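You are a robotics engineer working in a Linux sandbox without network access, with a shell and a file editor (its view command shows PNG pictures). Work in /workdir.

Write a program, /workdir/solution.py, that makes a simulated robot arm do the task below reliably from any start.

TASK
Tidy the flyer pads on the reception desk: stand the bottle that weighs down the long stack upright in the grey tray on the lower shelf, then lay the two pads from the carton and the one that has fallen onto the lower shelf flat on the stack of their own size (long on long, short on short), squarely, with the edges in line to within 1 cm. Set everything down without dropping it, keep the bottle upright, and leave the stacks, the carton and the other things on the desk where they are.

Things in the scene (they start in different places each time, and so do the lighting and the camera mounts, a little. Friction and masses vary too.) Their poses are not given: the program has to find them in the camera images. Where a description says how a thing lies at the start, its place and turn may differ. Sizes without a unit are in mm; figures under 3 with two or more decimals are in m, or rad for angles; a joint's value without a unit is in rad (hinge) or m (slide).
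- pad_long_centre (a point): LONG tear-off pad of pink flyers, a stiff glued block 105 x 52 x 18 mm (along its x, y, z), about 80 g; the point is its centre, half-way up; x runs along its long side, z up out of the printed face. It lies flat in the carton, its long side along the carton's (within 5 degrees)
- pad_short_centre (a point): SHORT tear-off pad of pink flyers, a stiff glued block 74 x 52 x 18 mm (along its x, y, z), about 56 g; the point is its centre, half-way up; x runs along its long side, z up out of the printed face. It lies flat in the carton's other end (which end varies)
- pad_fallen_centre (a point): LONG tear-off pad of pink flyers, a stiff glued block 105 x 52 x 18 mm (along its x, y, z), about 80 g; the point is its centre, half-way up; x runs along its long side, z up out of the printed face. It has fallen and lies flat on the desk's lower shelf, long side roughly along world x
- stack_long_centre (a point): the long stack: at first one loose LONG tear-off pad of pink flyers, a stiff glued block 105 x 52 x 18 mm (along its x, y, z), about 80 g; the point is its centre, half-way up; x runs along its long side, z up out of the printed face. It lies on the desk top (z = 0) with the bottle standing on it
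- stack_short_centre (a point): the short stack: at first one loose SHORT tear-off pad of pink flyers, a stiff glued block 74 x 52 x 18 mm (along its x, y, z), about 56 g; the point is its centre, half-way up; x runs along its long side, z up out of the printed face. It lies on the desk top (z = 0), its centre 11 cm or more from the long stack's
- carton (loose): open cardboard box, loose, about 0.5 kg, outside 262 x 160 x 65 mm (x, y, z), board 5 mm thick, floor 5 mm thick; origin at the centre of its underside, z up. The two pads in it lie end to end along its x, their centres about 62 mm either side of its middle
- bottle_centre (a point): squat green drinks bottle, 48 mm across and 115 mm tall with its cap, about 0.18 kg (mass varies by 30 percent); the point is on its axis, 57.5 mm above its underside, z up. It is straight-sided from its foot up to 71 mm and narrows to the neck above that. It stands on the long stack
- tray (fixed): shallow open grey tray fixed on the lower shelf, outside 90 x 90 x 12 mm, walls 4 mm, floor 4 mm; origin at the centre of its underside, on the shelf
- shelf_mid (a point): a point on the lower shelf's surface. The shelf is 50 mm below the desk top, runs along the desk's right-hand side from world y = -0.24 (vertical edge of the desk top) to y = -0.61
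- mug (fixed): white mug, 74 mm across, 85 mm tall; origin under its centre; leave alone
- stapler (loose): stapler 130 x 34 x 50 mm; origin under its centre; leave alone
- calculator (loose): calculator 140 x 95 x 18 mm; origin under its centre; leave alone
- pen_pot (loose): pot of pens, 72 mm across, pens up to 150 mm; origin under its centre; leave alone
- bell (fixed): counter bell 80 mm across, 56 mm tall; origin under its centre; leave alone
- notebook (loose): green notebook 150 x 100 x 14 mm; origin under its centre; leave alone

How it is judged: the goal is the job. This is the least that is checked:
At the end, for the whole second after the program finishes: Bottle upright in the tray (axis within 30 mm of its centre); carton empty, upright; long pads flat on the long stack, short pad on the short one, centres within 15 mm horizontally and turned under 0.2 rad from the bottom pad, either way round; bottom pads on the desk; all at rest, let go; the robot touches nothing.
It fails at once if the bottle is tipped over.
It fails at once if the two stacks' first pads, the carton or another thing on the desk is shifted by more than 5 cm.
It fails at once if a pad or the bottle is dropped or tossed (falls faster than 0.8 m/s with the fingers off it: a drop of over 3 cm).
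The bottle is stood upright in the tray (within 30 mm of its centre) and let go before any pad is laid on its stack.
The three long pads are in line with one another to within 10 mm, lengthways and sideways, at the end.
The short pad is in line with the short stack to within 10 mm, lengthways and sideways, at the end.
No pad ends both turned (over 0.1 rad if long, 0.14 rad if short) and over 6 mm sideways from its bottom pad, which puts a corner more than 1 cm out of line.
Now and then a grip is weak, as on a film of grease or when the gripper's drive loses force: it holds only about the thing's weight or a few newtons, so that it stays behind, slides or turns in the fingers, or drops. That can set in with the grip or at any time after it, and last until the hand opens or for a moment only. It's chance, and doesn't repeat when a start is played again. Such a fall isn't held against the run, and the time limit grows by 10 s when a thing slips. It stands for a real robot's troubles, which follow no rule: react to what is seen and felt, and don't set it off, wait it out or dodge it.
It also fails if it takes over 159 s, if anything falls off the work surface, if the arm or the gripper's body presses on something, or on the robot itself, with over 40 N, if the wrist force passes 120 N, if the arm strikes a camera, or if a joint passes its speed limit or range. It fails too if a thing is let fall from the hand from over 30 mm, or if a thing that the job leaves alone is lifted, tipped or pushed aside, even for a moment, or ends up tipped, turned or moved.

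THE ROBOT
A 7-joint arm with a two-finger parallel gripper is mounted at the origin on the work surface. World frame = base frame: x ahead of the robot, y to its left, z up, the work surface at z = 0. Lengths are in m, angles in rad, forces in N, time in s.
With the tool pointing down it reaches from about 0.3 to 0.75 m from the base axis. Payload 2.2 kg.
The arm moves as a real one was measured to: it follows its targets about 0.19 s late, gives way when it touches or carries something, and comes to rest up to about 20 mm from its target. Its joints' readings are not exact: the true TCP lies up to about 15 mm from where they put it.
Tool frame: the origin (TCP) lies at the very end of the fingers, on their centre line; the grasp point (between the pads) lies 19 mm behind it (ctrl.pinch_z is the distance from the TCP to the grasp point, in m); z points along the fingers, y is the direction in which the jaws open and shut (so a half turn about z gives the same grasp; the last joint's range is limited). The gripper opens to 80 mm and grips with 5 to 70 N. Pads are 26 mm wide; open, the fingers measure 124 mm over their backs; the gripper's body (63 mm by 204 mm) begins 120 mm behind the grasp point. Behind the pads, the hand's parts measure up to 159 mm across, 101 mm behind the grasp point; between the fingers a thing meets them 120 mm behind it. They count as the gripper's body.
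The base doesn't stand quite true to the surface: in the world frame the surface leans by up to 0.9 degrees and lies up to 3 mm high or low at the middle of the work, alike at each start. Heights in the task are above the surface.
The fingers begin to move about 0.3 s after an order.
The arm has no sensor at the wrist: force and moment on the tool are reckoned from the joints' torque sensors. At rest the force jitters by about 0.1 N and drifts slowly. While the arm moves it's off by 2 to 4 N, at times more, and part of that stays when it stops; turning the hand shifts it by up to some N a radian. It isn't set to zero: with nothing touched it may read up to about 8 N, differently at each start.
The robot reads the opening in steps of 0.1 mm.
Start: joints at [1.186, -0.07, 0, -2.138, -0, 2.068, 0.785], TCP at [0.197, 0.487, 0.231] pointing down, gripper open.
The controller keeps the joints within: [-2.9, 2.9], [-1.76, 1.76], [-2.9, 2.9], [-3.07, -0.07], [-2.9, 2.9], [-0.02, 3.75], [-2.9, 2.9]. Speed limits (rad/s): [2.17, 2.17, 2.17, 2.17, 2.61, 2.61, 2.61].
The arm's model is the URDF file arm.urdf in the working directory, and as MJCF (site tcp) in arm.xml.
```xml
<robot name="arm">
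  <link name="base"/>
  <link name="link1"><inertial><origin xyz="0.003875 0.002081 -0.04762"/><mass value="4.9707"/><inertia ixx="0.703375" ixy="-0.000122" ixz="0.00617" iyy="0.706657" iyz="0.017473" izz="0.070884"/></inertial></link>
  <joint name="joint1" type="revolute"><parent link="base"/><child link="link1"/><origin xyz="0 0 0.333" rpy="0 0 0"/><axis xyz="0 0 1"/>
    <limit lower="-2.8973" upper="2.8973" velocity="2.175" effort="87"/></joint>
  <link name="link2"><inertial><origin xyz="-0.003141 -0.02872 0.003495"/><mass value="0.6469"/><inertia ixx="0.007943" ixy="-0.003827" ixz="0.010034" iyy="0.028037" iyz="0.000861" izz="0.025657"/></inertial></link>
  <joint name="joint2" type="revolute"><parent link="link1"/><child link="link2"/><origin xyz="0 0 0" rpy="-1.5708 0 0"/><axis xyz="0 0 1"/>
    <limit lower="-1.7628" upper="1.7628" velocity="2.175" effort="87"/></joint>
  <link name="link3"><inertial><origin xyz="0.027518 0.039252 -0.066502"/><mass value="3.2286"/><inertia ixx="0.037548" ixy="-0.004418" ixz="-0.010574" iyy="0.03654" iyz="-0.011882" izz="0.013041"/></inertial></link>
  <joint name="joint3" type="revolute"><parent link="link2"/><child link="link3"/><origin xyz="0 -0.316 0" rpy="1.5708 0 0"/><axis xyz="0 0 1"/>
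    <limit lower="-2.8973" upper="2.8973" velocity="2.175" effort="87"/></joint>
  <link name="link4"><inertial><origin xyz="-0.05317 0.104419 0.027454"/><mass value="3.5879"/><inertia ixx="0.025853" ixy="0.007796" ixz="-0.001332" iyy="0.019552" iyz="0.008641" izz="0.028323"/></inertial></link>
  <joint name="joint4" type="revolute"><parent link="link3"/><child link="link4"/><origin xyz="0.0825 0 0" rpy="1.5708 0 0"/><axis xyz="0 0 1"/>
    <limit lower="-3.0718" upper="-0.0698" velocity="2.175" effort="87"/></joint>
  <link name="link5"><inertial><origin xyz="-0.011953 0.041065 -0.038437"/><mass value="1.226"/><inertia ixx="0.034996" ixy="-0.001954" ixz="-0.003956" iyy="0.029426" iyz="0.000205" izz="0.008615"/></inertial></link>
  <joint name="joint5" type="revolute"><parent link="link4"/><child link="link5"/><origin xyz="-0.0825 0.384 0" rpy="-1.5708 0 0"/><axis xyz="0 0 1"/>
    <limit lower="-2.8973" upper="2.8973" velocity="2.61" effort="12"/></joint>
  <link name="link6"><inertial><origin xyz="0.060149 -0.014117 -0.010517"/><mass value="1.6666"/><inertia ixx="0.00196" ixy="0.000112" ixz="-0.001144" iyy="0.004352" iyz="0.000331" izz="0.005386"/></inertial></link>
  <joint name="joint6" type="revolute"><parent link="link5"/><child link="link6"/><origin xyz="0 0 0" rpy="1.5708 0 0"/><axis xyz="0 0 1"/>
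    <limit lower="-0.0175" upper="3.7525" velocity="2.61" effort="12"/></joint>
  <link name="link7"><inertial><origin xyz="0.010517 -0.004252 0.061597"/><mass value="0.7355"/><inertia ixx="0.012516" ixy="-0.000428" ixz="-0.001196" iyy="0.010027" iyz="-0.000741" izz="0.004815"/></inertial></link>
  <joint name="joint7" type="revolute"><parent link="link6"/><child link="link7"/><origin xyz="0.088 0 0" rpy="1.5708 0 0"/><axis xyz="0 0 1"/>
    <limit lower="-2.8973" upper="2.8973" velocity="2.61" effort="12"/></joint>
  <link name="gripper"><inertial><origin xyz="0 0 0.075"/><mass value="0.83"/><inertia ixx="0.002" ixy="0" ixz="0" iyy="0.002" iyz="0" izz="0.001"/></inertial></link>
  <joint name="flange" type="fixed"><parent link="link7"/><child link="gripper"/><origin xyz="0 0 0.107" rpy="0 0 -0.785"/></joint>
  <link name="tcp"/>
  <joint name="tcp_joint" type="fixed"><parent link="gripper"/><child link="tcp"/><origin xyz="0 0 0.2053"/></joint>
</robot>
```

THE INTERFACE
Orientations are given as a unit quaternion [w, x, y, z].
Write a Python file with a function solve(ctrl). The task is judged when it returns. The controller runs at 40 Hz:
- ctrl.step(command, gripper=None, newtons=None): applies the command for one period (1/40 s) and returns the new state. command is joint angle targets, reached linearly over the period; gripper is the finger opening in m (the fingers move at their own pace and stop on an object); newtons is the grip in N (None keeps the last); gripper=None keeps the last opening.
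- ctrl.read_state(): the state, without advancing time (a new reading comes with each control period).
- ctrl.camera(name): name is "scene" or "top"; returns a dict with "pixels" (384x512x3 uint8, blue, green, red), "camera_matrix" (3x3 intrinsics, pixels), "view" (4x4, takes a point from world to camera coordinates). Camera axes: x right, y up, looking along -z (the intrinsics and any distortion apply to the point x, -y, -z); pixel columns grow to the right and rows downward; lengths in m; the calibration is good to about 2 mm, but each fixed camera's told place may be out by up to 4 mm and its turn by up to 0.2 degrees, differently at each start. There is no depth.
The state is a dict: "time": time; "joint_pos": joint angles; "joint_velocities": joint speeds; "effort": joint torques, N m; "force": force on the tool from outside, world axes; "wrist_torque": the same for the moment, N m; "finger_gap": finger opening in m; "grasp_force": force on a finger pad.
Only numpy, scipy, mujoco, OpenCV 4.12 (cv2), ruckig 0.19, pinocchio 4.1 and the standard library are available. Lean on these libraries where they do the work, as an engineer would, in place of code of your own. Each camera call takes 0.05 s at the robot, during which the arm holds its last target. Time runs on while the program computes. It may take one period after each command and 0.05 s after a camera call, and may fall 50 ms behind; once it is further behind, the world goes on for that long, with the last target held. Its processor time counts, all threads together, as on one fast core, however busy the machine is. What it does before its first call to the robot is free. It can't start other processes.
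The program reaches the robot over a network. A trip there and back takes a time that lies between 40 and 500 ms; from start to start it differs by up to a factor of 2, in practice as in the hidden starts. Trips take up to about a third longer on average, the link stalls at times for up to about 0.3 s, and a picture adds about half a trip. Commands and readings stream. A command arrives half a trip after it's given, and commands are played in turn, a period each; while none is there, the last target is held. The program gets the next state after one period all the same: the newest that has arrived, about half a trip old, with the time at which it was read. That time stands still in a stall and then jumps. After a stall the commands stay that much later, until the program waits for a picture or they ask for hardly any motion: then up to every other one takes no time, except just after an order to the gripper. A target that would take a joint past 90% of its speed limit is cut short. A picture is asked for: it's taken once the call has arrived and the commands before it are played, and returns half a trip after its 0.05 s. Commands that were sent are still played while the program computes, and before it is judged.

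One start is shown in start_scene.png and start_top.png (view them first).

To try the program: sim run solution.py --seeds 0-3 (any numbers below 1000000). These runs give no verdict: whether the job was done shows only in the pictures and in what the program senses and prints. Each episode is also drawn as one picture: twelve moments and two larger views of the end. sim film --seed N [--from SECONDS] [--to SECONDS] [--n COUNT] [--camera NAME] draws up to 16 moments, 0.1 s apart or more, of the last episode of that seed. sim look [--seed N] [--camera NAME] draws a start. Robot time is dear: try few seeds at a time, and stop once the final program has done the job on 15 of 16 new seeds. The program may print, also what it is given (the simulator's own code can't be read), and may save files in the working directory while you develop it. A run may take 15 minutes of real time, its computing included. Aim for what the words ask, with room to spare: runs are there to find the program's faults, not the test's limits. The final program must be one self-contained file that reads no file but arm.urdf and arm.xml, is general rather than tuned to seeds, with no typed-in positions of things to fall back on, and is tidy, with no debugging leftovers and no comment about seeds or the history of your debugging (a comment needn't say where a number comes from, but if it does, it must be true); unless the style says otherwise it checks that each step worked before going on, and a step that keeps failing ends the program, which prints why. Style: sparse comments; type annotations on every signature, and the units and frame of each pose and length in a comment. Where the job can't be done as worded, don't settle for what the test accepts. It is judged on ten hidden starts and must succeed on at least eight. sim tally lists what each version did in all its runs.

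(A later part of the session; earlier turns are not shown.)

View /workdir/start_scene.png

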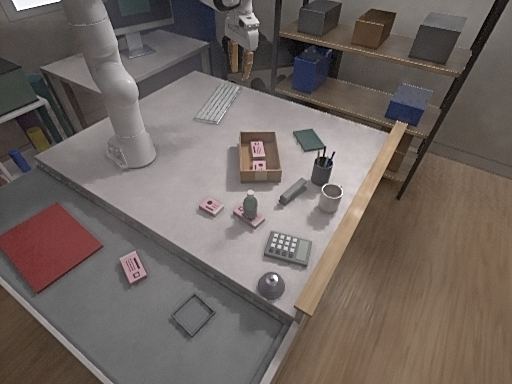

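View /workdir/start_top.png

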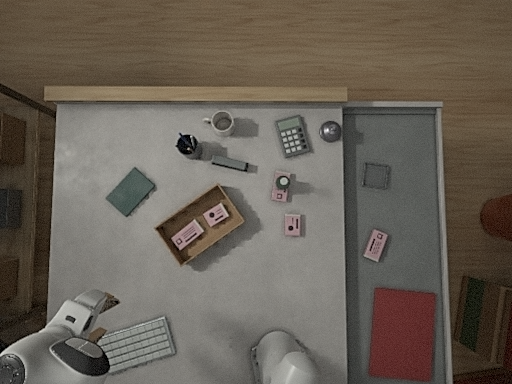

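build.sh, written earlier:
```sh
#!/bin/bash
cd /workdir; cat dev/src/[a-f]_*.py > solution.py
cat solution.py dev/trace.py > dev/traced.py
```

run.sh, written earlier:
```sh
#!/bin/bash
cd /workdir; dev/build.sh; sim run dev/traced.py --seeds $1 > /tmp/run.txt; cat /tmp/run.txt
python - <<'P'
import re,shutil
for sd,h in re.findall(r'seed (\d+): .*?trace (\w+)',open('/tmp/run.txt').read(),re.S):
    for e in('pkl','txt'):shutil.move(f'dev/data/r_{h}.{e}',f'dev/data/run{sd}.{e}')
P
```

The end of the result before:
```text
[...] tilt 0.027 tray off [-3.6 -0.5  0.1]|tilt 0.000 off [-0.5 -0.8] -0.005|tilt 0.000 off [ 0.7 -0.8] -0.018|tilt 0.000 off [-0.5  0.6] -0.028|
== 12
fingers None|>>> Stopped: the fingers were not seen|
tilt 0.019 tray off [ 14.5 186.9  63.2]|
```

```bash
cd /workdir; cat > /tmp/t.py <<'E'
exec(open('dev/show.py').read().split("if __name__")[0])
R=load(12);p=pic(R,2);s=R['pics'][2][2];T=Kinematics().tool(s['joint_pos']);print(p.camera.saturation)
ims=[draw(p,finger_faces(.074,T.actInv(p.camera.eye)),T,38,5,T.act(np.array([0,0,-.04])))]
p.image=np.repeat((128+p.orange*600)[...,None],3,2);ims.append(draw(p,[],T,38,5,T.act(np.array([0,0,-.04]))))
R=load(11)
for c in [c for c in R['calls'] if c[0]=='pad'][:3:2]:
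    p=pic(R,c[1]);T=Pose(c[2]);E=Pose(c[4]);ims.append(draw(p,[('',pad_body(c[3]))],E,19,10,None,c[5]))
    print(match_print(p,p.clear_of(c[5]),c[3],[E],.01)[0])
    p.image=np.repeat((p.unshaded*220)[...,None],3,2);ims.append(draw(p,[('',pad_body(c[3]))],T,19,10,E.translation))
cv2.imwrite('/tmp/a.png',grid(ims,3))
E
python /tmp/t.py
```

View /tmp/a.png

```text
0.9488281793892384
0.5451114177703857
0.6402687430381775
```

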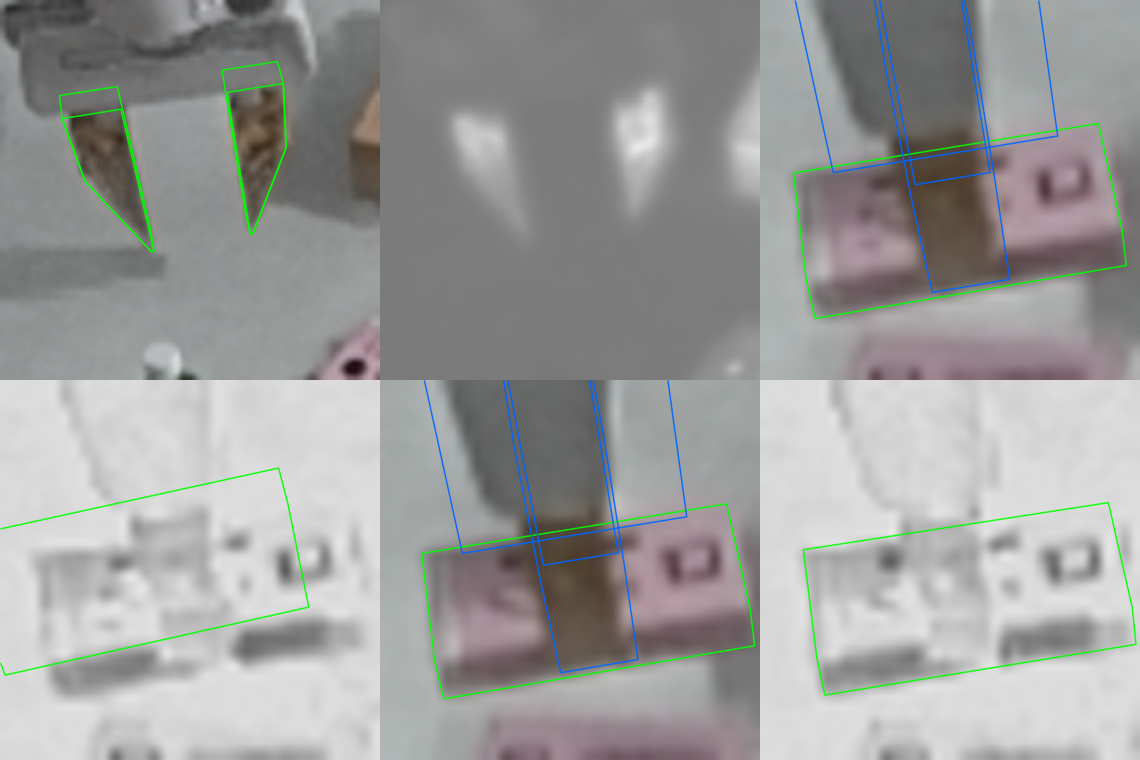

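```bash
cd /workdir; python - <<'E'
import sys;sys.path.insert(0,'dev');from ed import *
edit('b_vision.py',('''    size = [fft.next''','''    pink = np.array([picture.rectify(picture.magenta, guess, half) for guess in guesses]) > 0.025
    size = [fft.next'''),('''    best, row, column''','''    score *= np.clip(window_sum(fft.rfft2(mask * pink, size), 0) / count / 0.85, 0.0, 1.0) ** 2
    best, row, column'''),("The score falls off when less than the share `in_view` of the face can be seen.","The score falls off if the face is not pink, or less than the share `in_view` of it is seen."))
edit('d_find.py',('''    """How much of the printed face the camera would see past the hidden solids."""
    face = 1 - camera.clear_of([pad.solid()[1::2]])
    return float(np.sum(face * camera.clear_of(hidden)) / np.sum(face))
''','''    """How much of the printed face the camera would see past the solids; ink counts most."""
    template = TEMPLATES[pad.length]
    xs, ys = ((np.arange(n) - n // 2) * MAP_STEP for n in template.shape[::-1])
    columns, rows = np.round(camera.project(apply(pad.pose, block(xs, ys)))).astype(int).T
    seen = camera.clear_of(hidden)[rows.clip(0, IMAGE_SHAPE[0] - 1),
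                                   columns.clip(0, IMAGE_SHAPE[1] - 1)]
    return float(np.average(seen, weights=1.1 - template.T.ravel()))
'''),("np.clip(picture.orange[window], 0.02, 0.14)","np.clip(picture.orange[window], 0.015, 0.09)"),("if peak < 0.7:","if peak < 0.55:"),
('''    fitted = fit_pad([(scene, clear)], Pad(expected.length, pose),
                     {X: 0.005, Y: 0.005, YAW: 0.02, PITCH: 0.02 if below else 0.1}, below)
''','''    freedom = {X: 0.005, Y: 0.005, YAW: 0.02}
    fitted = pose
    if not below:
        fitted = fit_pad([(scene, clear)], Pad(expected.length, pose), {**freedom, PITCH: 0.1})
    if tilt_of(fitted) < 0.13:
        flat = Pad(expected.length, levelled(fitted, expected.pose.translation[Z]))
        fitted = fit_pad([(scene, clear)], flat, freedom, below)
'''))
edit('f_job.py',('''        pose = find_held_pad(scene, expected, hidden, below)
        if pose is not None and tilt_of(pose) < 0.07:
            return levelled(pose, pose.translation[Z])
        return pose
''','''        return find_held_pad(scene, expected, hidden, below)
'''),("min(share, 0.6) - 0.1 * abs(turn)","min(share, 0.7) - 0.12 * abs(turn)"))
E
dev/build.sh; cat > /tmp/t.py <<'E'
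exec(open('dev/show.py').read().split("if __name__")[0])
import solution as S
R=load(12);p=pic(R,2);s=R['pics'][2][2];T=Kinematics().tool(s['joint_pos']);r=find_fingers(p,T,.074,[]);print(p.camera.project(r.translation)-p.camera.project(T.translation))
for sd in (2,3,4,5,6,7,8,9,10,11):
  R=load(sd);o=[];f=[]
  for c in R['calls']:
    p=pic(R,c[1]);T=Pose(c[2])
    if c[0]=='fingers':
        r=find_fingers(p,shifted(T,.004,.003),c[3],[]);f.append(None if r is None else float(np.linalg.norm(p.camera.project(r.translation)-p.camera.project(T.translation)).round(1)))
    if c[0]=='pad':
        E=Pad(c[3],Pose(c[4]));r=find_held_pad(p,E,c[5],[Pad(c[3],Pose(b)) for b in c[6]]);v=share_in_view(p.camera,E,c[5])
        o.append(f'v{v:.2f} '+('None' if r is None else f'{np.round(1000*(r.translation-T.translation)[:2],1)} s{match_print(p,p.clear_of(c[5]),c[3],[r],.002)[0]:.2f}'))
  print(sd,f,' | '.join(o))
E
OMP_NUM_THREADS=1 python /tmp/t.py; OMP_NUM_THREADS=1 python dev/t3.py | cut -d' ' -f1,2,9-
```

```text
[-0.1336 -1.0908]
2 [0.2, 0.1, 0.0, 0.3, None, None] v0.59 [-0.  0.] s0.87 | v0.56 [-0.2  0.1] s0.85 | v0.46 [-0.5  0.5] s0.72 | v0.46 [-1.7  0.5] s0.79 | v0.66 [-0.2  0.1] s0.97 | v0.65 [-0.4  0.2] s0.96
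3 [0.2, 0.0, 0.1, 0.1, None, 0.4] v0.25 None | v0.23 None | v0.29 None | v0.25 None | v0.81 [-0.1  0.1] s0.94 | v0.82 [ 0. -0.] s0.95 | v0.81 [ 0.1 -0.1] s0.97
4 [0.1, 0.1, 0.6, 0.3, None, None] v0.34 None | v0.28 None | v0.33 None | v0.31 None | v0.74 [-0.1  0.1] s0.95 | v0.79 [ 0.1 -0.3] s0.97
5 [0.2, 0.5, 0.1, 1.6, None, None] v0.29 None | v0.29 None | v0.34 None | v0.42 [-0.2  0.4] s0.87 | v0.18 None | v0.24 None
6 [0.1, 0.1, 0.2, 0.1, 0.4] v0.34 None | v0.31 None | v0.33 None | v0.36 [-0.1  0.2] s0.54 | v0.51 [-0.2  0.5] s0.97 | v0.51 [ 0.2 -0.2] s0.96
7 [0.1, 0.0, 0.1] v0.20 None | v0.18 None | v0.21 None | v0.21 None | v0.67 [-0.1  0. ] s0.89 | v0.68 [ 0.  -0.1] s0.93
8 [0.0, 0.1, 0.2] v0.53 [ 0.  -0.2] s0.79 | v0.39 [-0.  -0.2] s0.81 | v0.53 [ 0.  -0.1] s0.73 | v0.37 [ 0.1 -0.1] s0.85 | v0.66 [0. 0.] s0.94 | v0.00 None
9 [0.0, 0.1, 0.1, 0.4] v0.91 [ 0. -0.] s0.84 | v0.91 [-0.  0.] s0.88 | v0.92 [-1.1  1.1] s0.83 | v0.91 [-2.1  2. ] s0.79 | v0.92 [-0.1  0.1] s0.82 | v0.56 [-0.1  0.3] s0.78 | v0.51 [-0.4  0.8] s0.94
10 [0.1, 0.1, 0.3, 0.1] v0.49 [-0.1 -0.2] s0.77 | v0.31 None | v0.45 [-0.1  0.1] s0.76 | v0.35 None | v0.75 [-0.3  0.6] s0.88 | v0.41 [ 0. -0.] s0.95 | v0.38 [ 0.5 -0.3] s0.93
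11 [0.3, 0.0, 0.0, 0.2] v0.50 [27.9 -2.1] s0.56 | v0.12 None | v0.48 [0.1 0.1] s0.65 | v0.34 None | v0.36 [ 0.1 -0. ] s0.88 | v0.51 [0.  0.1] s0.80 | v0.38 [0. 0.] s0.86 | v0.38 [0. 0.] s0.83 | v0.72 [-0.2  0.4] s0.92 | v0.70 [0. 0.] s0.91
1 2.03 0.0177] 0.028 spot [ 0.35 -0.04] stacks [0, 1] loose [(0.105, -0.032, 0.0, 12), (0.105, 0.023, 0.0, 10), (0.074, 0.023, 0.0, 7)]
2 1.72 spot [ 0.41 -0.13] stacks [0, 1] loose [(0.105, -0.032, 0.0, 12), (0.105, 0.023, 0.0, 7), (0.074, 0.023, 0.0, 10)]
3 1.85 0.023 spot [ 0.35 -0.13] stacks [0, 1] loose [(0.105, -0.032, 0.0, 12), (0.105, 0.023, 0.0, 10), (0.074, 0.023, 0.0, 8)]
4 1.99 spot [ 0.5 -0.1] stacks [0, 1] loose [(0.105, -0.032, 0.0, 12), (0.105, 0.023, 0.0, 9), (0.074, 0.023, 0.0, 8)]
5 1.78 0.017 spot [0.32 0.08] stacks [0, 1] loose [(0.105, 0.023, 0.0, 8), (0.105, -0.032, 0.0, 12), (0.074, 0.023, 0.0, 8)]
6 1.5 0.0169] 0.003 spot [ 0.32 -0.01] stacks [0, 1] loose [(0.105, -0.032, 0.0, 12), (0.105, 0.023, 0.0, 8), (0.074, 0.023, 0.0, 9)]
7 2.31 0.002 spot [ 0.41 -0.1 ] stacks [0, 1] loose [(0.105, -0.032, 0.0, 12), (0.105, 0.023, 0.0, 9), (0.074, 0.023, 0.0, 8)]
8 2.37 [ 0.38 -0.04] stacks [0, 1] loose [(0.105, -0.032, 0.0, 12), (0.105, 0.023, 0.0, 9), (0.074, 0.023, 0.0, 8)]
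9 2.33 0.017 ] 0.025 spot [0.35 0.02] stacks [0, 1] loose [(0.105, 0.023, 0.0, 8), (0.105, -0.032, 0.0, 6), (0.074, 0.023, 0.0, 8)]
10 2.89 [ 0.47 -0.13] stacks [0, 1] loose [(0.105, 0.023, 0.0, 9), (0.105, -0.032, 0.0, 12), (0.074, 0.023, 0.0, 8)]
11 2.09 0.01 spot [0.32 0.14] stacks [0, 1] loose [(0.105, -0.032, 0.0, 12), (0.105, 0.023, 0.0, 10), (0.074, 0.023, 0.0, 9)]
12 1.61 0.018 spot [0.32 0.02] stacks [0, 1] loose [(0.105, 0.023, 0.0, 10), (0.105, -0.032, 0.0, 10), (0.074, 0.023, 0.0, 7)]
13 1.67 0.018 spot [ 0.38 -0.01] stacks [0, 1] loose [(0.105, 0.023, 0.0, 8), (0.105, -0.032, 0.0, 12), (0.074, 0.023, 0.0, 7)]
14 1.79 ] 0.018 spot [ 0.38 -0.07] stacks [0, 1] loose [(0.105, -0.032, 0.0, 12), (0.105, 0.023, 0.0, 8), (0.074, 0.023, 0.0, 8)]
15 1.68 [0.44 0.02] stacks [0, 1] loose [(0.105, 0.023, 0.0, 10), (0.105, -0.032, 0.0, 10), (0.074, 0.023, 0.0, 10)]
16 2.06 0.015 spot [ 0.35 -0.13] stacks [0, 1] loose [(0.105, 0.023, 0.0, 8), (0.105, -0.032, 0.0, 12), (0.074, 0.023, 0.0, 10)]
17 2.76 spot [ 0.41 -0.01] stacks [0, 1] loose [(0.105, 0.023, 0.0, 8), (0.105, -0.032, 0.0, 12), (0.074, 0.023, 0.0, 9)]
18 2.57 0.017 spot [ 0.35 -0.13] stacks [0, 1] loose [(0.105, -0.032, 0.0, 12), (0.105, 0.023, 0.0, 10), (0.074, 0.023, 0.0, 10)]
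```

```bash
cd /workdir; python - <<'E'
import sys;sys.path.insert(0,'dev');from ed import *
edit('d_find.py',("hidden) < 0.35:","hidden) < 0.18:"),("[expected.pose], 0.01)","[expected.pose],\n                              0.006 if below else 0.01)"))
E
cat > dev/grips.py <<'E'
import pickle,sys,numpy as np
for sd in sys.argv[1:]:
    L=pickle.load(open(f'/workdir/dev/data/run{sd}.pkl','rb'))['log']
    t,g,f=(np.array([s[k] for c,s in L]) for k in('time','finger_gap','grasp_force'))
    h=(g<.0525);e=np.diff(np.r_[0,h,0].astype(int));o=[]
    for a,b in zip(np.where(e==1)[0],np.where(e==-1)[0]):
        a+=8;b-=6
        if b>a:o.append(f'{t[a]:.0f}s gap {g[a:b].min()*1e3:.1f}-{g[a:b].max()*1e3:.1f} F {f[a:b].min():.0f}-{f[a:b].max():.0f}')
    print(sd,' | '.join(o))
E
python dev/grips.py 1 2 3 4 5 6 7 8 9 10 11
```

```text
1 21s gap 45.4-45.4 F 30-30 | 47s gap 49.8-49.8 F 30-30 | 66s gap 50.0-50.0 F 30-30 | 85s gap 49.8-49.8 F 30-30
2 24s gap 45.5-45.5 F 30-30 | 46s gap 50.1-50.1 F 30-30 | 66s gap 49.8-50.0 F 30-30 | 85s gap 49.8-49.8 F 30-30
3 23s gap 45.6-45.6 F 30-30 | 43s gap 50.1-50.1 F 30-30 | 62s gap 50.0-50.0 F 30-30 | 81s gap 48.0-51.4 F 5-31
4 23s gap 45.5-45.5 F 30-30 | 48s gap 50.0-50.0 F 30-30 | 69s gap 49.8-49.8 F 30-30 | 89s gap 49.8-49.8 F 30-30
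5 21s gap 44.9-45.6 F 30-30 | 42s gap 49.2-49.3 F 30-30 | 61s gap 49.3-49.3 F 30-30 | 81s gap 49.1-49.2 F 30-30
6 20s gap 45.4-45.4 F 30-30 | 42s gap 50.1-50.1 F 30-30 | 63s gap 50.0-50.0 F 30-30 | 85s gap 50.0-50.0 F 30-30
7 22s gap 45.5-45.5 F 30-30 | 44s gap 50.1-50.1 F 30-30 | 64s gap 49.8-49.8 F 30-30 | 83s gap 50.0-50.0 F 30-30
8 20s gap 45.6-45.6 F 30-30 | 39s gap 50.0-50.0 F 30-30 | 58s gap 50.1-50.2 F 30-30 | 77s gap 50.1-50.1 F 30-30
9 21s gap 45.4-45.4 F 30-30 | 42s gap 50.0-50.0 F 30-30 | 61s gap 49.8-49.8 F 30-30 | 83s gap 50.0-50.0 F 30-30
10 20s gap 45.5-45.5 F 30-30 | 40s gap 50.1-50.1 F 30-30 | 58s gap 50.1-50.1 F 30-30 | 75s gap 48.3-51.3 F 5-30
11 21s gap 45.5-45.5 F 30-30 | 41s gap 50.1-50.1 F 30-30 | 58s gap 50.0-50.0 F 30-30 | 77s gap 50.1-50.1 F 30-30 | 97s gap 49.5-51.1 F 10-30
```

```bash
cd /workdir; python dev/pl.py 3 79 93; cp /tmp/a.png /tmp/b.png; python dev/pl.py 10 73 89; python -c "
import cv2,numpy as np
cv2.imwrite('/tmp/a.png',np.vstack([cv2.imread(f)[np.r_[0:140,420:840]] for f in('/tmp/b.png','/tmp/a.png')]))"
```

View /tmp/a.png

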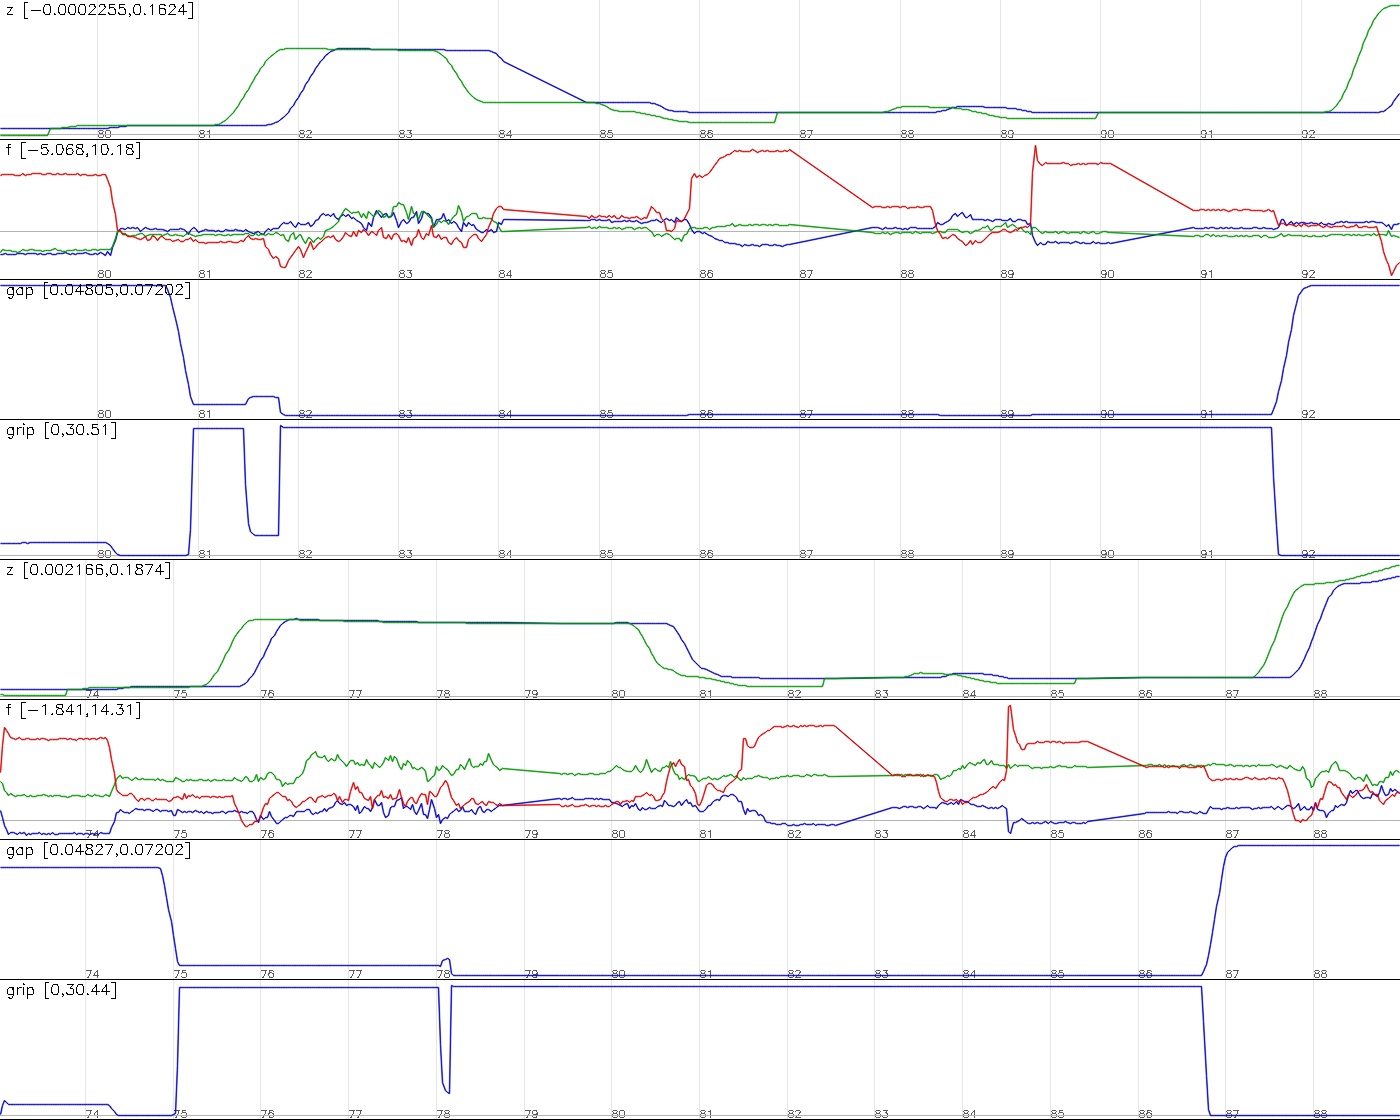

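```bash
cd /workdir; python - <<'E'
import sys;sys.path.insert(0,'dev');from ed import *
edit('e_arm.py',("self.held_width - 0.003","self.held_width - 0.007"))
between('e_arm.py','    def grip(','    def release','''    def grip(self, width: float, weight: float) -> None:
        """Close on a thing of this width (m) and weight (N); grip again if the force is lacking."""
        for _ in range(3):
            self.work_fingers(0.0, GRIP_FORCE)
            if abs(self.gap - width) > 0.006:
                raise StepFailed(f"the fingers closed to {self.gap:.3f} m, not {width:.3f} m")
            if self.state["grasp_force"] > GRIP_FORCE / 2:
                self.held_width, self.load = self.gap, weight
                return
            self.release(width + 0.01)
        raise StepFailed("the grip stays weak")

''')
s=open('dev/trace.py').read()
s=s.replace("        st=s.c.step(q,g,n)","""        a=_J[0].arm
        if _FAULT:
            if a.load>0 and s.t is None:
                s.t=0;s.k+=1;s.at=_FAULT(s.k,a.load,np.random.default_rng([s.k,_SALT,int(abs(_R['pics'][0][1]['view'][0,3])*1e6)]))
            if a.load==0:s.t=None
            if s.t is not None:
                s.t+=1
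                if s.at and s.t==int(s.at[0]*40):g=a.gap+s.at[2];_p('INJECT',s.at,_f(a.kinematics.tool(a.planned)))
                if s.at and s.t==int((s.at[0]+s.at[1])*40):g=0.0
        st=s.c.step(q,g,n)""").replace("def __init__(s,c): s.c=c","def __init__(s,c): s.c=c;s.t=None;s.k=-1")
s+="_FAULT=None;_SALT=0\nimport os\nif os.path.exists('dev/fault.py'):exec(open('dev/fault.py').read())\n"
open('dev/trace.py','w').write(s)
E
cat > dev/fault.py <<'E'
def _FAULT(k,load,rng):
    if k in(1,3,5):return (rng.uniform(.4,2.0),.3,.005)
E
dev/run.sh 12-15 2>&1 | grep -v -e printed -e trace -e '^  *\(File\|[~^]\)'; for s in 12 13 14 15; do echo == $s; grep -e INJECT -e '>>>' -e grasp dev/data/run$s.txt; done
```

```text
seed 12: ran (139.25 s, 3.77 s of it while the program computed)
  peaks (forces smoothed over 0.04 s; joint_speed as a share of its limit): {'wrist_N': 17.04, 'joint_speed': 0.62}
    41 s: the thing slipped in the fingers
    74 s: the thing slipped in the fingers
    113 s: the thing slipped in the fingers
    The bottle stands in the tray and the pads are stacked.
seed 13: ran (120.63 s, 2.8 s of it while the program computed)
  peaks (forces smoothed over 0.04 s; joint_speed as a share of its limit): {'wrist_N': 14.46, 'joint_speed': 0.63}
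    41 s: the thing slipped in the fingers
    81 s: the thing slipped in the fingers
    108 s: a pad is missing from view
    112 s: a pad is missing from view
    115 s: a pad is missing from view
    118 s: a pad is missing from view
    Stopped: 6 steps failed, the last because a pad is missing from view
seed 14: ran (156.3 s, 3.16 s of it while the program computed)
  peaks (forces smoothed over 0.04 s; joint_speed as a share of its limit): {'wrist_N': 13.3, 'joint_speed': 0.61}
    41 s: the thing slipped in the fingers
    80 s: the thing slipped in the fingers
    115 s: the thing slipped in the fingers
    129 s: the thing slipped in the fingers
    The bottle stands in the tray and the pads are stacked.
seed 15: stopped at 169.01 s: out of time (169.01 s, 3.97 s of it while the program computed)
  peaks (forces smoothed over 0.04 s; joint_speed as a share of its limit): {'wrist_N': 10.06, 'joint_speed': 0.61}
    23 s: the bottle did not come up with the hand
    41 s: the thing slipped in the fingers
    80 s: the thing slipped in the fingers
    115 s: the thing slipped in the fingers
    139 s: the pad did not come to rest on the stack
    self.pick_pad(pad)
        arm.move(*approach)
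        self.state = self.ctrl.step(self.command(joints, speed, acceleration))
        st=s.c.step(q,g,n);_R['log'].append((np.array(q),st));_R['plan'].append(_J[0].arm.planned.copy());return st
    Over: ended
    
seed 12 drawn, picture: /workdir/pics/film_37_12.png
seed 13 drawn, picture: /workdir/pics/film_37_13.png
seed 14 drawn, picture: /workdir/pics/film_37_14.png
seed 15 drawn, picture: /workdir/pics/film_37_15.png
4 run
== 12
  30.8 grasp 0.01s room 10.0 gap 0.072 [  0.  -0. -14.]
  39.1 INJECT (1.7166642497364992, 0.3, 0.005) [427.3  47.2 105. ] yaw 2.317 tilt 0.000
  41.1 >>> 41 s: the thing slipped in the fingers
  49.0 grasp 0.01s room 10.0 gap 0.076 [ 10.5  -2.  -14. ]
  64.4 grasp 0.01s room 10.0 gap 0.076 [  0.  -2. -14.]
  72.7 INJECT (0.7882807025635196, 0.3, 0.005) [ 479.8 -438.6   61.7] yaw 0.089 tilt 0.001
  73.8 >>> 74 s: the thing slipped in the fingers
  79.4 grasp 0.01s room 12.0 gap 0.076 [  0.   0. -14.]
 101.9 grasp 0.00s room 7.0 gap 0.076 [  0.  -5. -14.]
 111.5 INJECT (1.4524353104229784, 0.3, 0.005) [427.3 236.1 105. ] yaw 1.917 tilt 0.000
 112.7 >>> 113 s: the thing slipped in the fingers
 118.3 grasp 0.01s room 12.0 gap 0.076 [  0.  -0. -14.]
 137.3 >>> The bottle stands in the tray and the pads are stacked.
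== 13
  32.6 grasp 0.02s room 8.0 gap 0.068 [  0.   0. -14.]
  39.3 INJECT (0.9107966804993914, 0.3, 0.005) [413.  272.5 105. ] yaw 1.027 tilt 0.000
  40.7 >>> 41 s: the thing slipped in the fingers
  48.0 grasp 0.01s room 12.0 gap 0.076 [  0.   0. -14.]
  71.6 grasp 0.01s room 7.0 gap 0.076 [ -0.  -5. -14.]
  79.8 INJECT (0.44581494713388725, 0.3, 0.005) [476.3 389.5  40.5] yaw 1.083 tilt 0.001
  81.0 >>> 81 s: the thing slipped in the fingers
  88.1 grasp 0.00s room 4.9 gap 0.072 [  0.  -5. -14.]
 108.5 >>> 108 s: a pad is missing from view
 111.7 >>> 112 s: a pad is missing from view
 114.9 >>> 115 s: a pad is missing from view
 118.1 >>> 118 s: a pad is missing from view
 118.8 >>> Stopped: 6 steps failed, the last because a pad is missing from view
== 14
  32.1 grasp 0.01s room 12.0 gap 0.076 [  0.   0. -14.]
  40.0 INJECT (0.5166912155212318, 0.3, 0.005) [ 419.3 -416.9  -11.3] yaw -0.393 tilt 0.001
  41.2 >>> 41 s: the thing slipped in the fingers
  47.1 grasp 0.01s room 12.0 gap 0.076 [  0.   0. -14.]
  69.1 grasp 0.01s room 8.0 gap 0.072 [  0.  -2. -14.]
  78.5 INJECT (1.6560709820770168, 0.3, 0.005) [570.6  77.9 105. ] yaw 1.610 tilt 0.000
  80.3 >>> 80 s: the thing slipped in the fingers
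  86.8 grasp 0.01s room 12.0 gap 0.076 [ 21.  -0. -14.]
 105.4 grasp 0.01s room 8.3 gap 0.072 [  0.  -0. -14.]
 114.0 INJECT (0.8307363860414961, 0.3, 0.005) [589.  396.7 105. ] yaw 1.630 tilt 0.001
 115.1 >>> 115 s: the thing slipped in the fingers
 120.9 grasp 0.01s room 3.0 gap 0.068 [ -0.  -5. -14.]
 129.2 >>> 129 s: the thing slipped in the fingers
 135.6 grasp 0.01s room 5.1 gap 0.064 [  0.  -0. -14.]
 154.5 >>> The bottle stands in the tray and the pads are stacked.
== 15
  23.4 >>> 23 s: the bottle did not come up with the hand
  39.2 INJECT (1.3280308036455795, 0.3, 0.005) [634.3  18.6  67.1] yaw -1.138 tilt 0.001
  41.2 >>> 41 s: the thing slipped in the fingers
  69.8 grasp 0.01s room 9.5 gap 0.072 [  0.   0. -14.]
  78.7 INJECT (1.0993521578825778, 0.3, 0.005) [636.9 212.2 105. ] yaw -0.657 tilt 0.000
  80.5 >>> 80 s: the thing slipped in the fingers
  86.8 grasp 0.01s room 5.0 gap 0.072 [ -0.   5. -14.]
 103.6 grasp 0.01s room 9.8 gap 0.072 [  0.   0. -14.]
 113.2 INJECT (1.9374210423548655, 0.3, 0.005) [ 561.2 -140.   105. ] yaw -0.613 tilt 0.000
 115.2 >>> 115 s: the thing slipped in the fingers
 121.5 grasp 0.02s room 9.3 gap 0.072 [  0.   0. -14.]
 138.5 >>> 139 s: the pad did not come to rest on the stack
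 145.9 grasp 0.01s room 12.0 gap 0.076 [  0.   0. -14.]
 167.6 grasp 0.01s room 3.2 gap 0.076 [ -0.   5. -14.]
```

```bash
cd /workdir; grep -e loose -e 'stack 0' -e SURVEY dev/data/run13.txt | cut -c1-120| sed -n '1,12p;30,42p'; grep -v -e ' pic ' -e calib dev/data/run15.txt | awk '($1>18 && $1<58) || ($1>114 && $1<168)' | cut -c1-150; cat > dev/last.py <<'E'
exec(open('dev/show.py').read().split("if __name__")[0])
rows=[]
for a in sys.argv[1:]:
    sd,t=a.split(':');R=load(sd);i=min((i for i,p in enumerate(R['pics']) if p[0]=='top'),key=lambda i:abs(R['pics'][i][2]['time']-float(t)))
    rows.append(np.hstack([cv2.resize(R['pics'][i][1]['pixels'][90:290,130:450],None,fx=2.5,fy=2.5,interpolation=cv2.INTER_CUBIC),cv2.resize(R['pics'][i+1][1]['pixels'][110:360,90:370],None,fx=2,fy=2,interpolation=cv2.INTER_CUBIC)]))
cv2.imwrite('/tmp/a.png',np.vstack(rows))
E
python dev/last.py 13:108 15:121 15:145
```

View /tmp/a.png

```text
   1.6 SURVEY 0.71s bottle [549.3 -90.   17.2] yaw -0.000 tilt 0.018 tray off [171.7 175.2  63.2]
   1.6    stack 0.074 [620.3  54.7  18. ] yaw -0.684 tilt 0.000 off [0. 0.] 0.0
   1.6    loose 0.105 [410.4 280.   23. ] yaw 1.002 tilt 0.000
   1.6    loose 0.105 [ 543.5 -453.3  -32. ] yaw 0.094 tilt 0.000
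   1.6    loose 0.074 [472.7 391.6  23. ] yaw 1.080 tilt 0.000
  32.6 SURVEY 1.24s bottle [ 464.5 -323.5  -46.1] yaw -0.000 tilt 0.010 tray off [-1.  -3.4 -0.1]
  32.6    stack 0.105 [561.2 -73.7  18. ] yaw -2.075 tilt 0.000 off [-0.  0.] 0.0
  32.6    stack 0.074 [620.3  54.7  18. ] yaw -0.683 tilt 0.000 off [0. 0.] 0.0
  32.6    loose 0.105 [410.4 279.9  23. ] yaw 1.005 tilt 0.000
  32.6    loose 0.105 [ 543.5 -453.3  -32. ] yaw 0.094 tilt 0.000
  32.6    loose 0.074 [472.6 391.6  23. ] yaw 1.080 tilt 0.000
  48.0 SURVEY 1.28s bottle [ 464.1 -323.5  -46. ] yaw -0.000 tilt 0.011 tray off [-1.3 -3.3 -0. ]
 108.5    stack 0.074 [620.2  54.8  18. ] yaw -0.685 tilt 0.000 off [0. 0.] 0.0
 108.5    stack 0.074 [620.8  55.1  36. ] yaw 2.439 tilt 0.000 off [0.2 0.6] -0.018
 111.7 SURVEY 0.93s bottle [ 464.4 -323.5  -46. ] yaw -0.000 tilt 0.009 tray off [-1.1 -3.3 -0. ]
 111.7    stack 0.105 [561.2 -73.7  18. ] yaw -2.075 tilt 0.000 off [0. 0.] 0.0
 111.7    stack 0.105 [560.3 -74.2  36. ] yaw 1.078 tilt 0.000 off [ 0.9 -0.5] 0.012
 111.7    stack 0.074 [620.2  54.8  18. ] yaw -0.685 tilt 0.000 off [0. 0.] 0.0
 111.7    stack 0.074 [620.7  55.2  36. ] yaw 2.442 tilt 0.000 off [0.1 0.6] -0.014
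 114.9 SURVEY 0.76s bottle [ 465.2 -323.6  -46.2] yaw 0.000 tilt 0.012 tray off [-0.4 -3.7 -0.2]
 114.9    stack 0.105 [561.2 -73.7  18. ] yaw -2.075 tilt 0.000 off [0. 0.] 0.0
 114.9    stack 0.105 [560.3 -74.3  36. ] yaw 1.078 tilt 0.000 off [ 0.9 -0.5] 0.012
 114.9    stack 0.074 [620.2  54.8  18. ] yaw -0.685 tilt 0.000 off [0. 0.] 0.0
 114.9    stack 0.074 [620.8  55.1  36. ] yaw 2.440 tilt 0.000 off [0.2 0.6] -0.016
 118.1 SURVEY 0.89s bottle [ 465.  -323.5  -46.1] yaw 0.000 tilt 0.010 tray off [-0.5 -3.6 -0.1]
  19.2 fingers [-0.86  0.1 ]
  22.1 fingers -> (0.0, 30.0) 0.0456 30.0
  23.4 held bottle 0.10s [639.   42.3  15.9] yaw 0.000 tilt 0.040 vs exp [ -1.2  -0.4 -24. ]
  23.4 >>> 23 s: the bottle did not come up with the hand
  26.6 fingers -> (0.068,) 0.0679 0.0
  30.7 SURVEY 1.08s bottle [639.   42.4  17.3] yaw 0.000 tilt 0.014 tray off [523.7  78.   63.3]
  30.7    stack 0.074 [ 613.2 -171.6   18. ] yaw -0.714 tilt 0.000 off [0. 0.] 0.0
  30.7    loose 0.105 [641.7 277.7  23. ] yaw -0.529 tilt 0.000
  30.7    loose 0.105 [ 504.5 -311.9  -32. ] yaw -0.308 tilt 0.000
  30.7    loose 0.074 [529.7 339.   23. ] yaw -0.445 tilt 0.000
  34.2 fingers [-0.57 -0.06]
  37.1 fingers -> (0.0, 30.0) 0.0449 30.0
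  38.4 held bottle 0.06s [639.6  42.4  41.9] yaw -0.000 tilt 0.025 vs exp [0.  0.4 4.7]
  39.2 INJECT (1.3280308036455795, 0.3, 0.005) [634.3  18.6  67.1] yaw -1.138 tilt 0.001
  41.2 >>> 41 s: the thing slipped in the fingers
  47.4 fingers -> (0.068,) 0.0679 0.0
  51.7 SURVEY 1.53s bottle [ 537.6 -378.4  -49.6] yaw -0.000 tilt 0.025 tray off [94.8 20.1 -3.6]
  51.7    stack 0.105 [625.8  55.8  18. ] yaw -0.661 tilt 0.000 off [0. 0.] 0.0
  51.7    stack 0.074 [ 613.2 -171.6   18. ] yaw -0.714 tilt 0.000 off [0. 0.] 0.0
  51.7    loose 0.105 [641.6 277.8  23. ] yaw -0.530 tilt 0.000
  51.7    loose 0.105 [ 504.6 -311.9  -32. ] yaw -0.307 tilt 0.000
  51.7    loose 0.074 [529.7 339.   23. ] yaw -0.444 tilt 0.000
  51.7    loose 0.074 [ 613.  -281.8  -32. ] yaw 1.326 tilt 0.000
  55.5 fingers [-0.4  -0.69]
 115.2 >>> 115 s: the thing slipped in the fingers
 117.6 fingers -> (0.068,) 0.0679 0.0
 121.5 SURVEY 1.78s bottle [ 522.8 -477.1  -45.2] yaw -0.000 tilt 0.013 tray off [-2.7 -1.9  0.8]
 121.5    stack 0.105 [625.7  55.8  18. ] yaw -0.661 tilt 0.000 off [0. 0.] 0.0
 121.5    stack 0.105 [627.4  55.5  36. ] yaw -0.652 tilt 0.000 off [1.5 0.8] 0.009
 121.5    stack 0.074 [ 613.2 -171.6   18. ] yaw -0.714 tilt 0.000 off [0. 0.] 0.0
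 121.5    loose 0.074 [529.7 338.9  23. ] yaw -0.443 tilt 0.000
 121.5    loose 0.074 [ 613.  -281.9  -32. ] yaw 1.328 tilt 0.000
 121.5    loose 0.105 [603.9  -5.   18. ] yaw -0.824 tilt 0.000
 121.5 grasp 0.02s room 9.3 gap 0.072 [  0.   0. -14.]
 124.9 fingers [0.01 0.95]
 127.6 touch off [ 0.9 -0.1 -1.4] F [-3.1 -3.7  6.7]
 129.1 fingers -> (0.0, 30.0) 0.0491 30.0
 133.5    vis 0.87
 133.5 held pad 0.12s [ 614.9 -173.3  118.9] yaw -0.735 tilt 0.000 vs exp [ 1.5 -1.6  0. ] -0.02 score 0.93 off 
 138.5 touch off [  0.4  -0.8 -15.3] F [-1.1 -1.2  2.5]
 138.5 >>> 139 s: the pad did not come to rest on the stack
 141.7 fingers -> (0.068,) 0.0679 0.0
 145.9 SURVEY 1.32s bottle [ 522.6 -477.2  -45.3] yaw -0.000 tilt 0.014 tray off [-2.8 -1.7  0.7]
 145.9    stack 0.105 [625.7  55.8  18. ] yaw -0.661 tilt 0.000 off [0. 0.] 0.0
 145.9    stack 0.105 [627.4  55.5  36. ] yaw -0.652 tilt 0.000 off [1.5 0.8] 0.009
 145.9    stack 0.074 [ 613.5 -171.9   18. ] yaw -0.721 tilt 0.000 off [0. 0.] 0.0
 145.9    loose 0.074 [ 613.  -281.9  -32. ] yaw 1.328 tilt 0.000
 145.9    loose 0.105 [603.9  -5.   18. ] yaw -0.826 tilt 0.000
 145.9 grasp 0.01s room 12.0 gap 0.076 [  0.   0. -14.]
 149.6 fingers None
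 152.4 touch off [ 0.2 -1.6  1.9] F [-5.6  2.9  7.1]
 153.9 fingers -> (0.0, 30.0) 0.0493 29.9
 157.2    vis 0.87
 157.2 held pad 0.04s [ 613.8 -172.9  119. ] yaw 2.428 tilt 0.000 vs exp [ 0.1 -0.2  0. ] 0.007 score 0.93 off 
 159.8 touch off [ 0.5 -1.   0.4] F [-3.9  2.2  4.6]
 160.8    vis 0.86
 160.8 held pad 0.03s [ 613.9 -173.4   37.1] yaw 2.415 tilt 0.000 vs exp [-0.3 -0.2  0. ] -0.005 score 0.93 off [ 1.4 -0.8]
 161.9 fingers -> (0.072,) 0.0719 0.0
 167.6 SURVEY 1.06s bottle [ 522.7 -477.1  -45.2] yaw -0.000 tilt 0.012 tray off [-2.6 -1.8  0.8]
 167.6    stack 0.105 [625.7  55.8  18. ] yaw -0.661 tilt 0.000 off [0. 0.] 0.0
 167.6    stack 0.105 [627.4  55.5  36. ] yaw -0.651 tilt 0.000 off [1.5 0.8] 0.01
 167.6    stack 0.074 [ 613.5 -171.9   18. ] yaw -0.721 tilt 0.000 off [0. 0.] 0.0
 167.6    stack 0.074 [ 613.6 -172.7   36. ] yaw 2.412 tilt 0.000 off [ 0.7 -0.5] -0.008
 167.6    loose 0.105 [603.9  -5.1  18. ] yaw -0.824 tilt 0.000
 167.6 grasp 0.01s room 3.2 gap 0.076 [ -0.   5. -14.]
```

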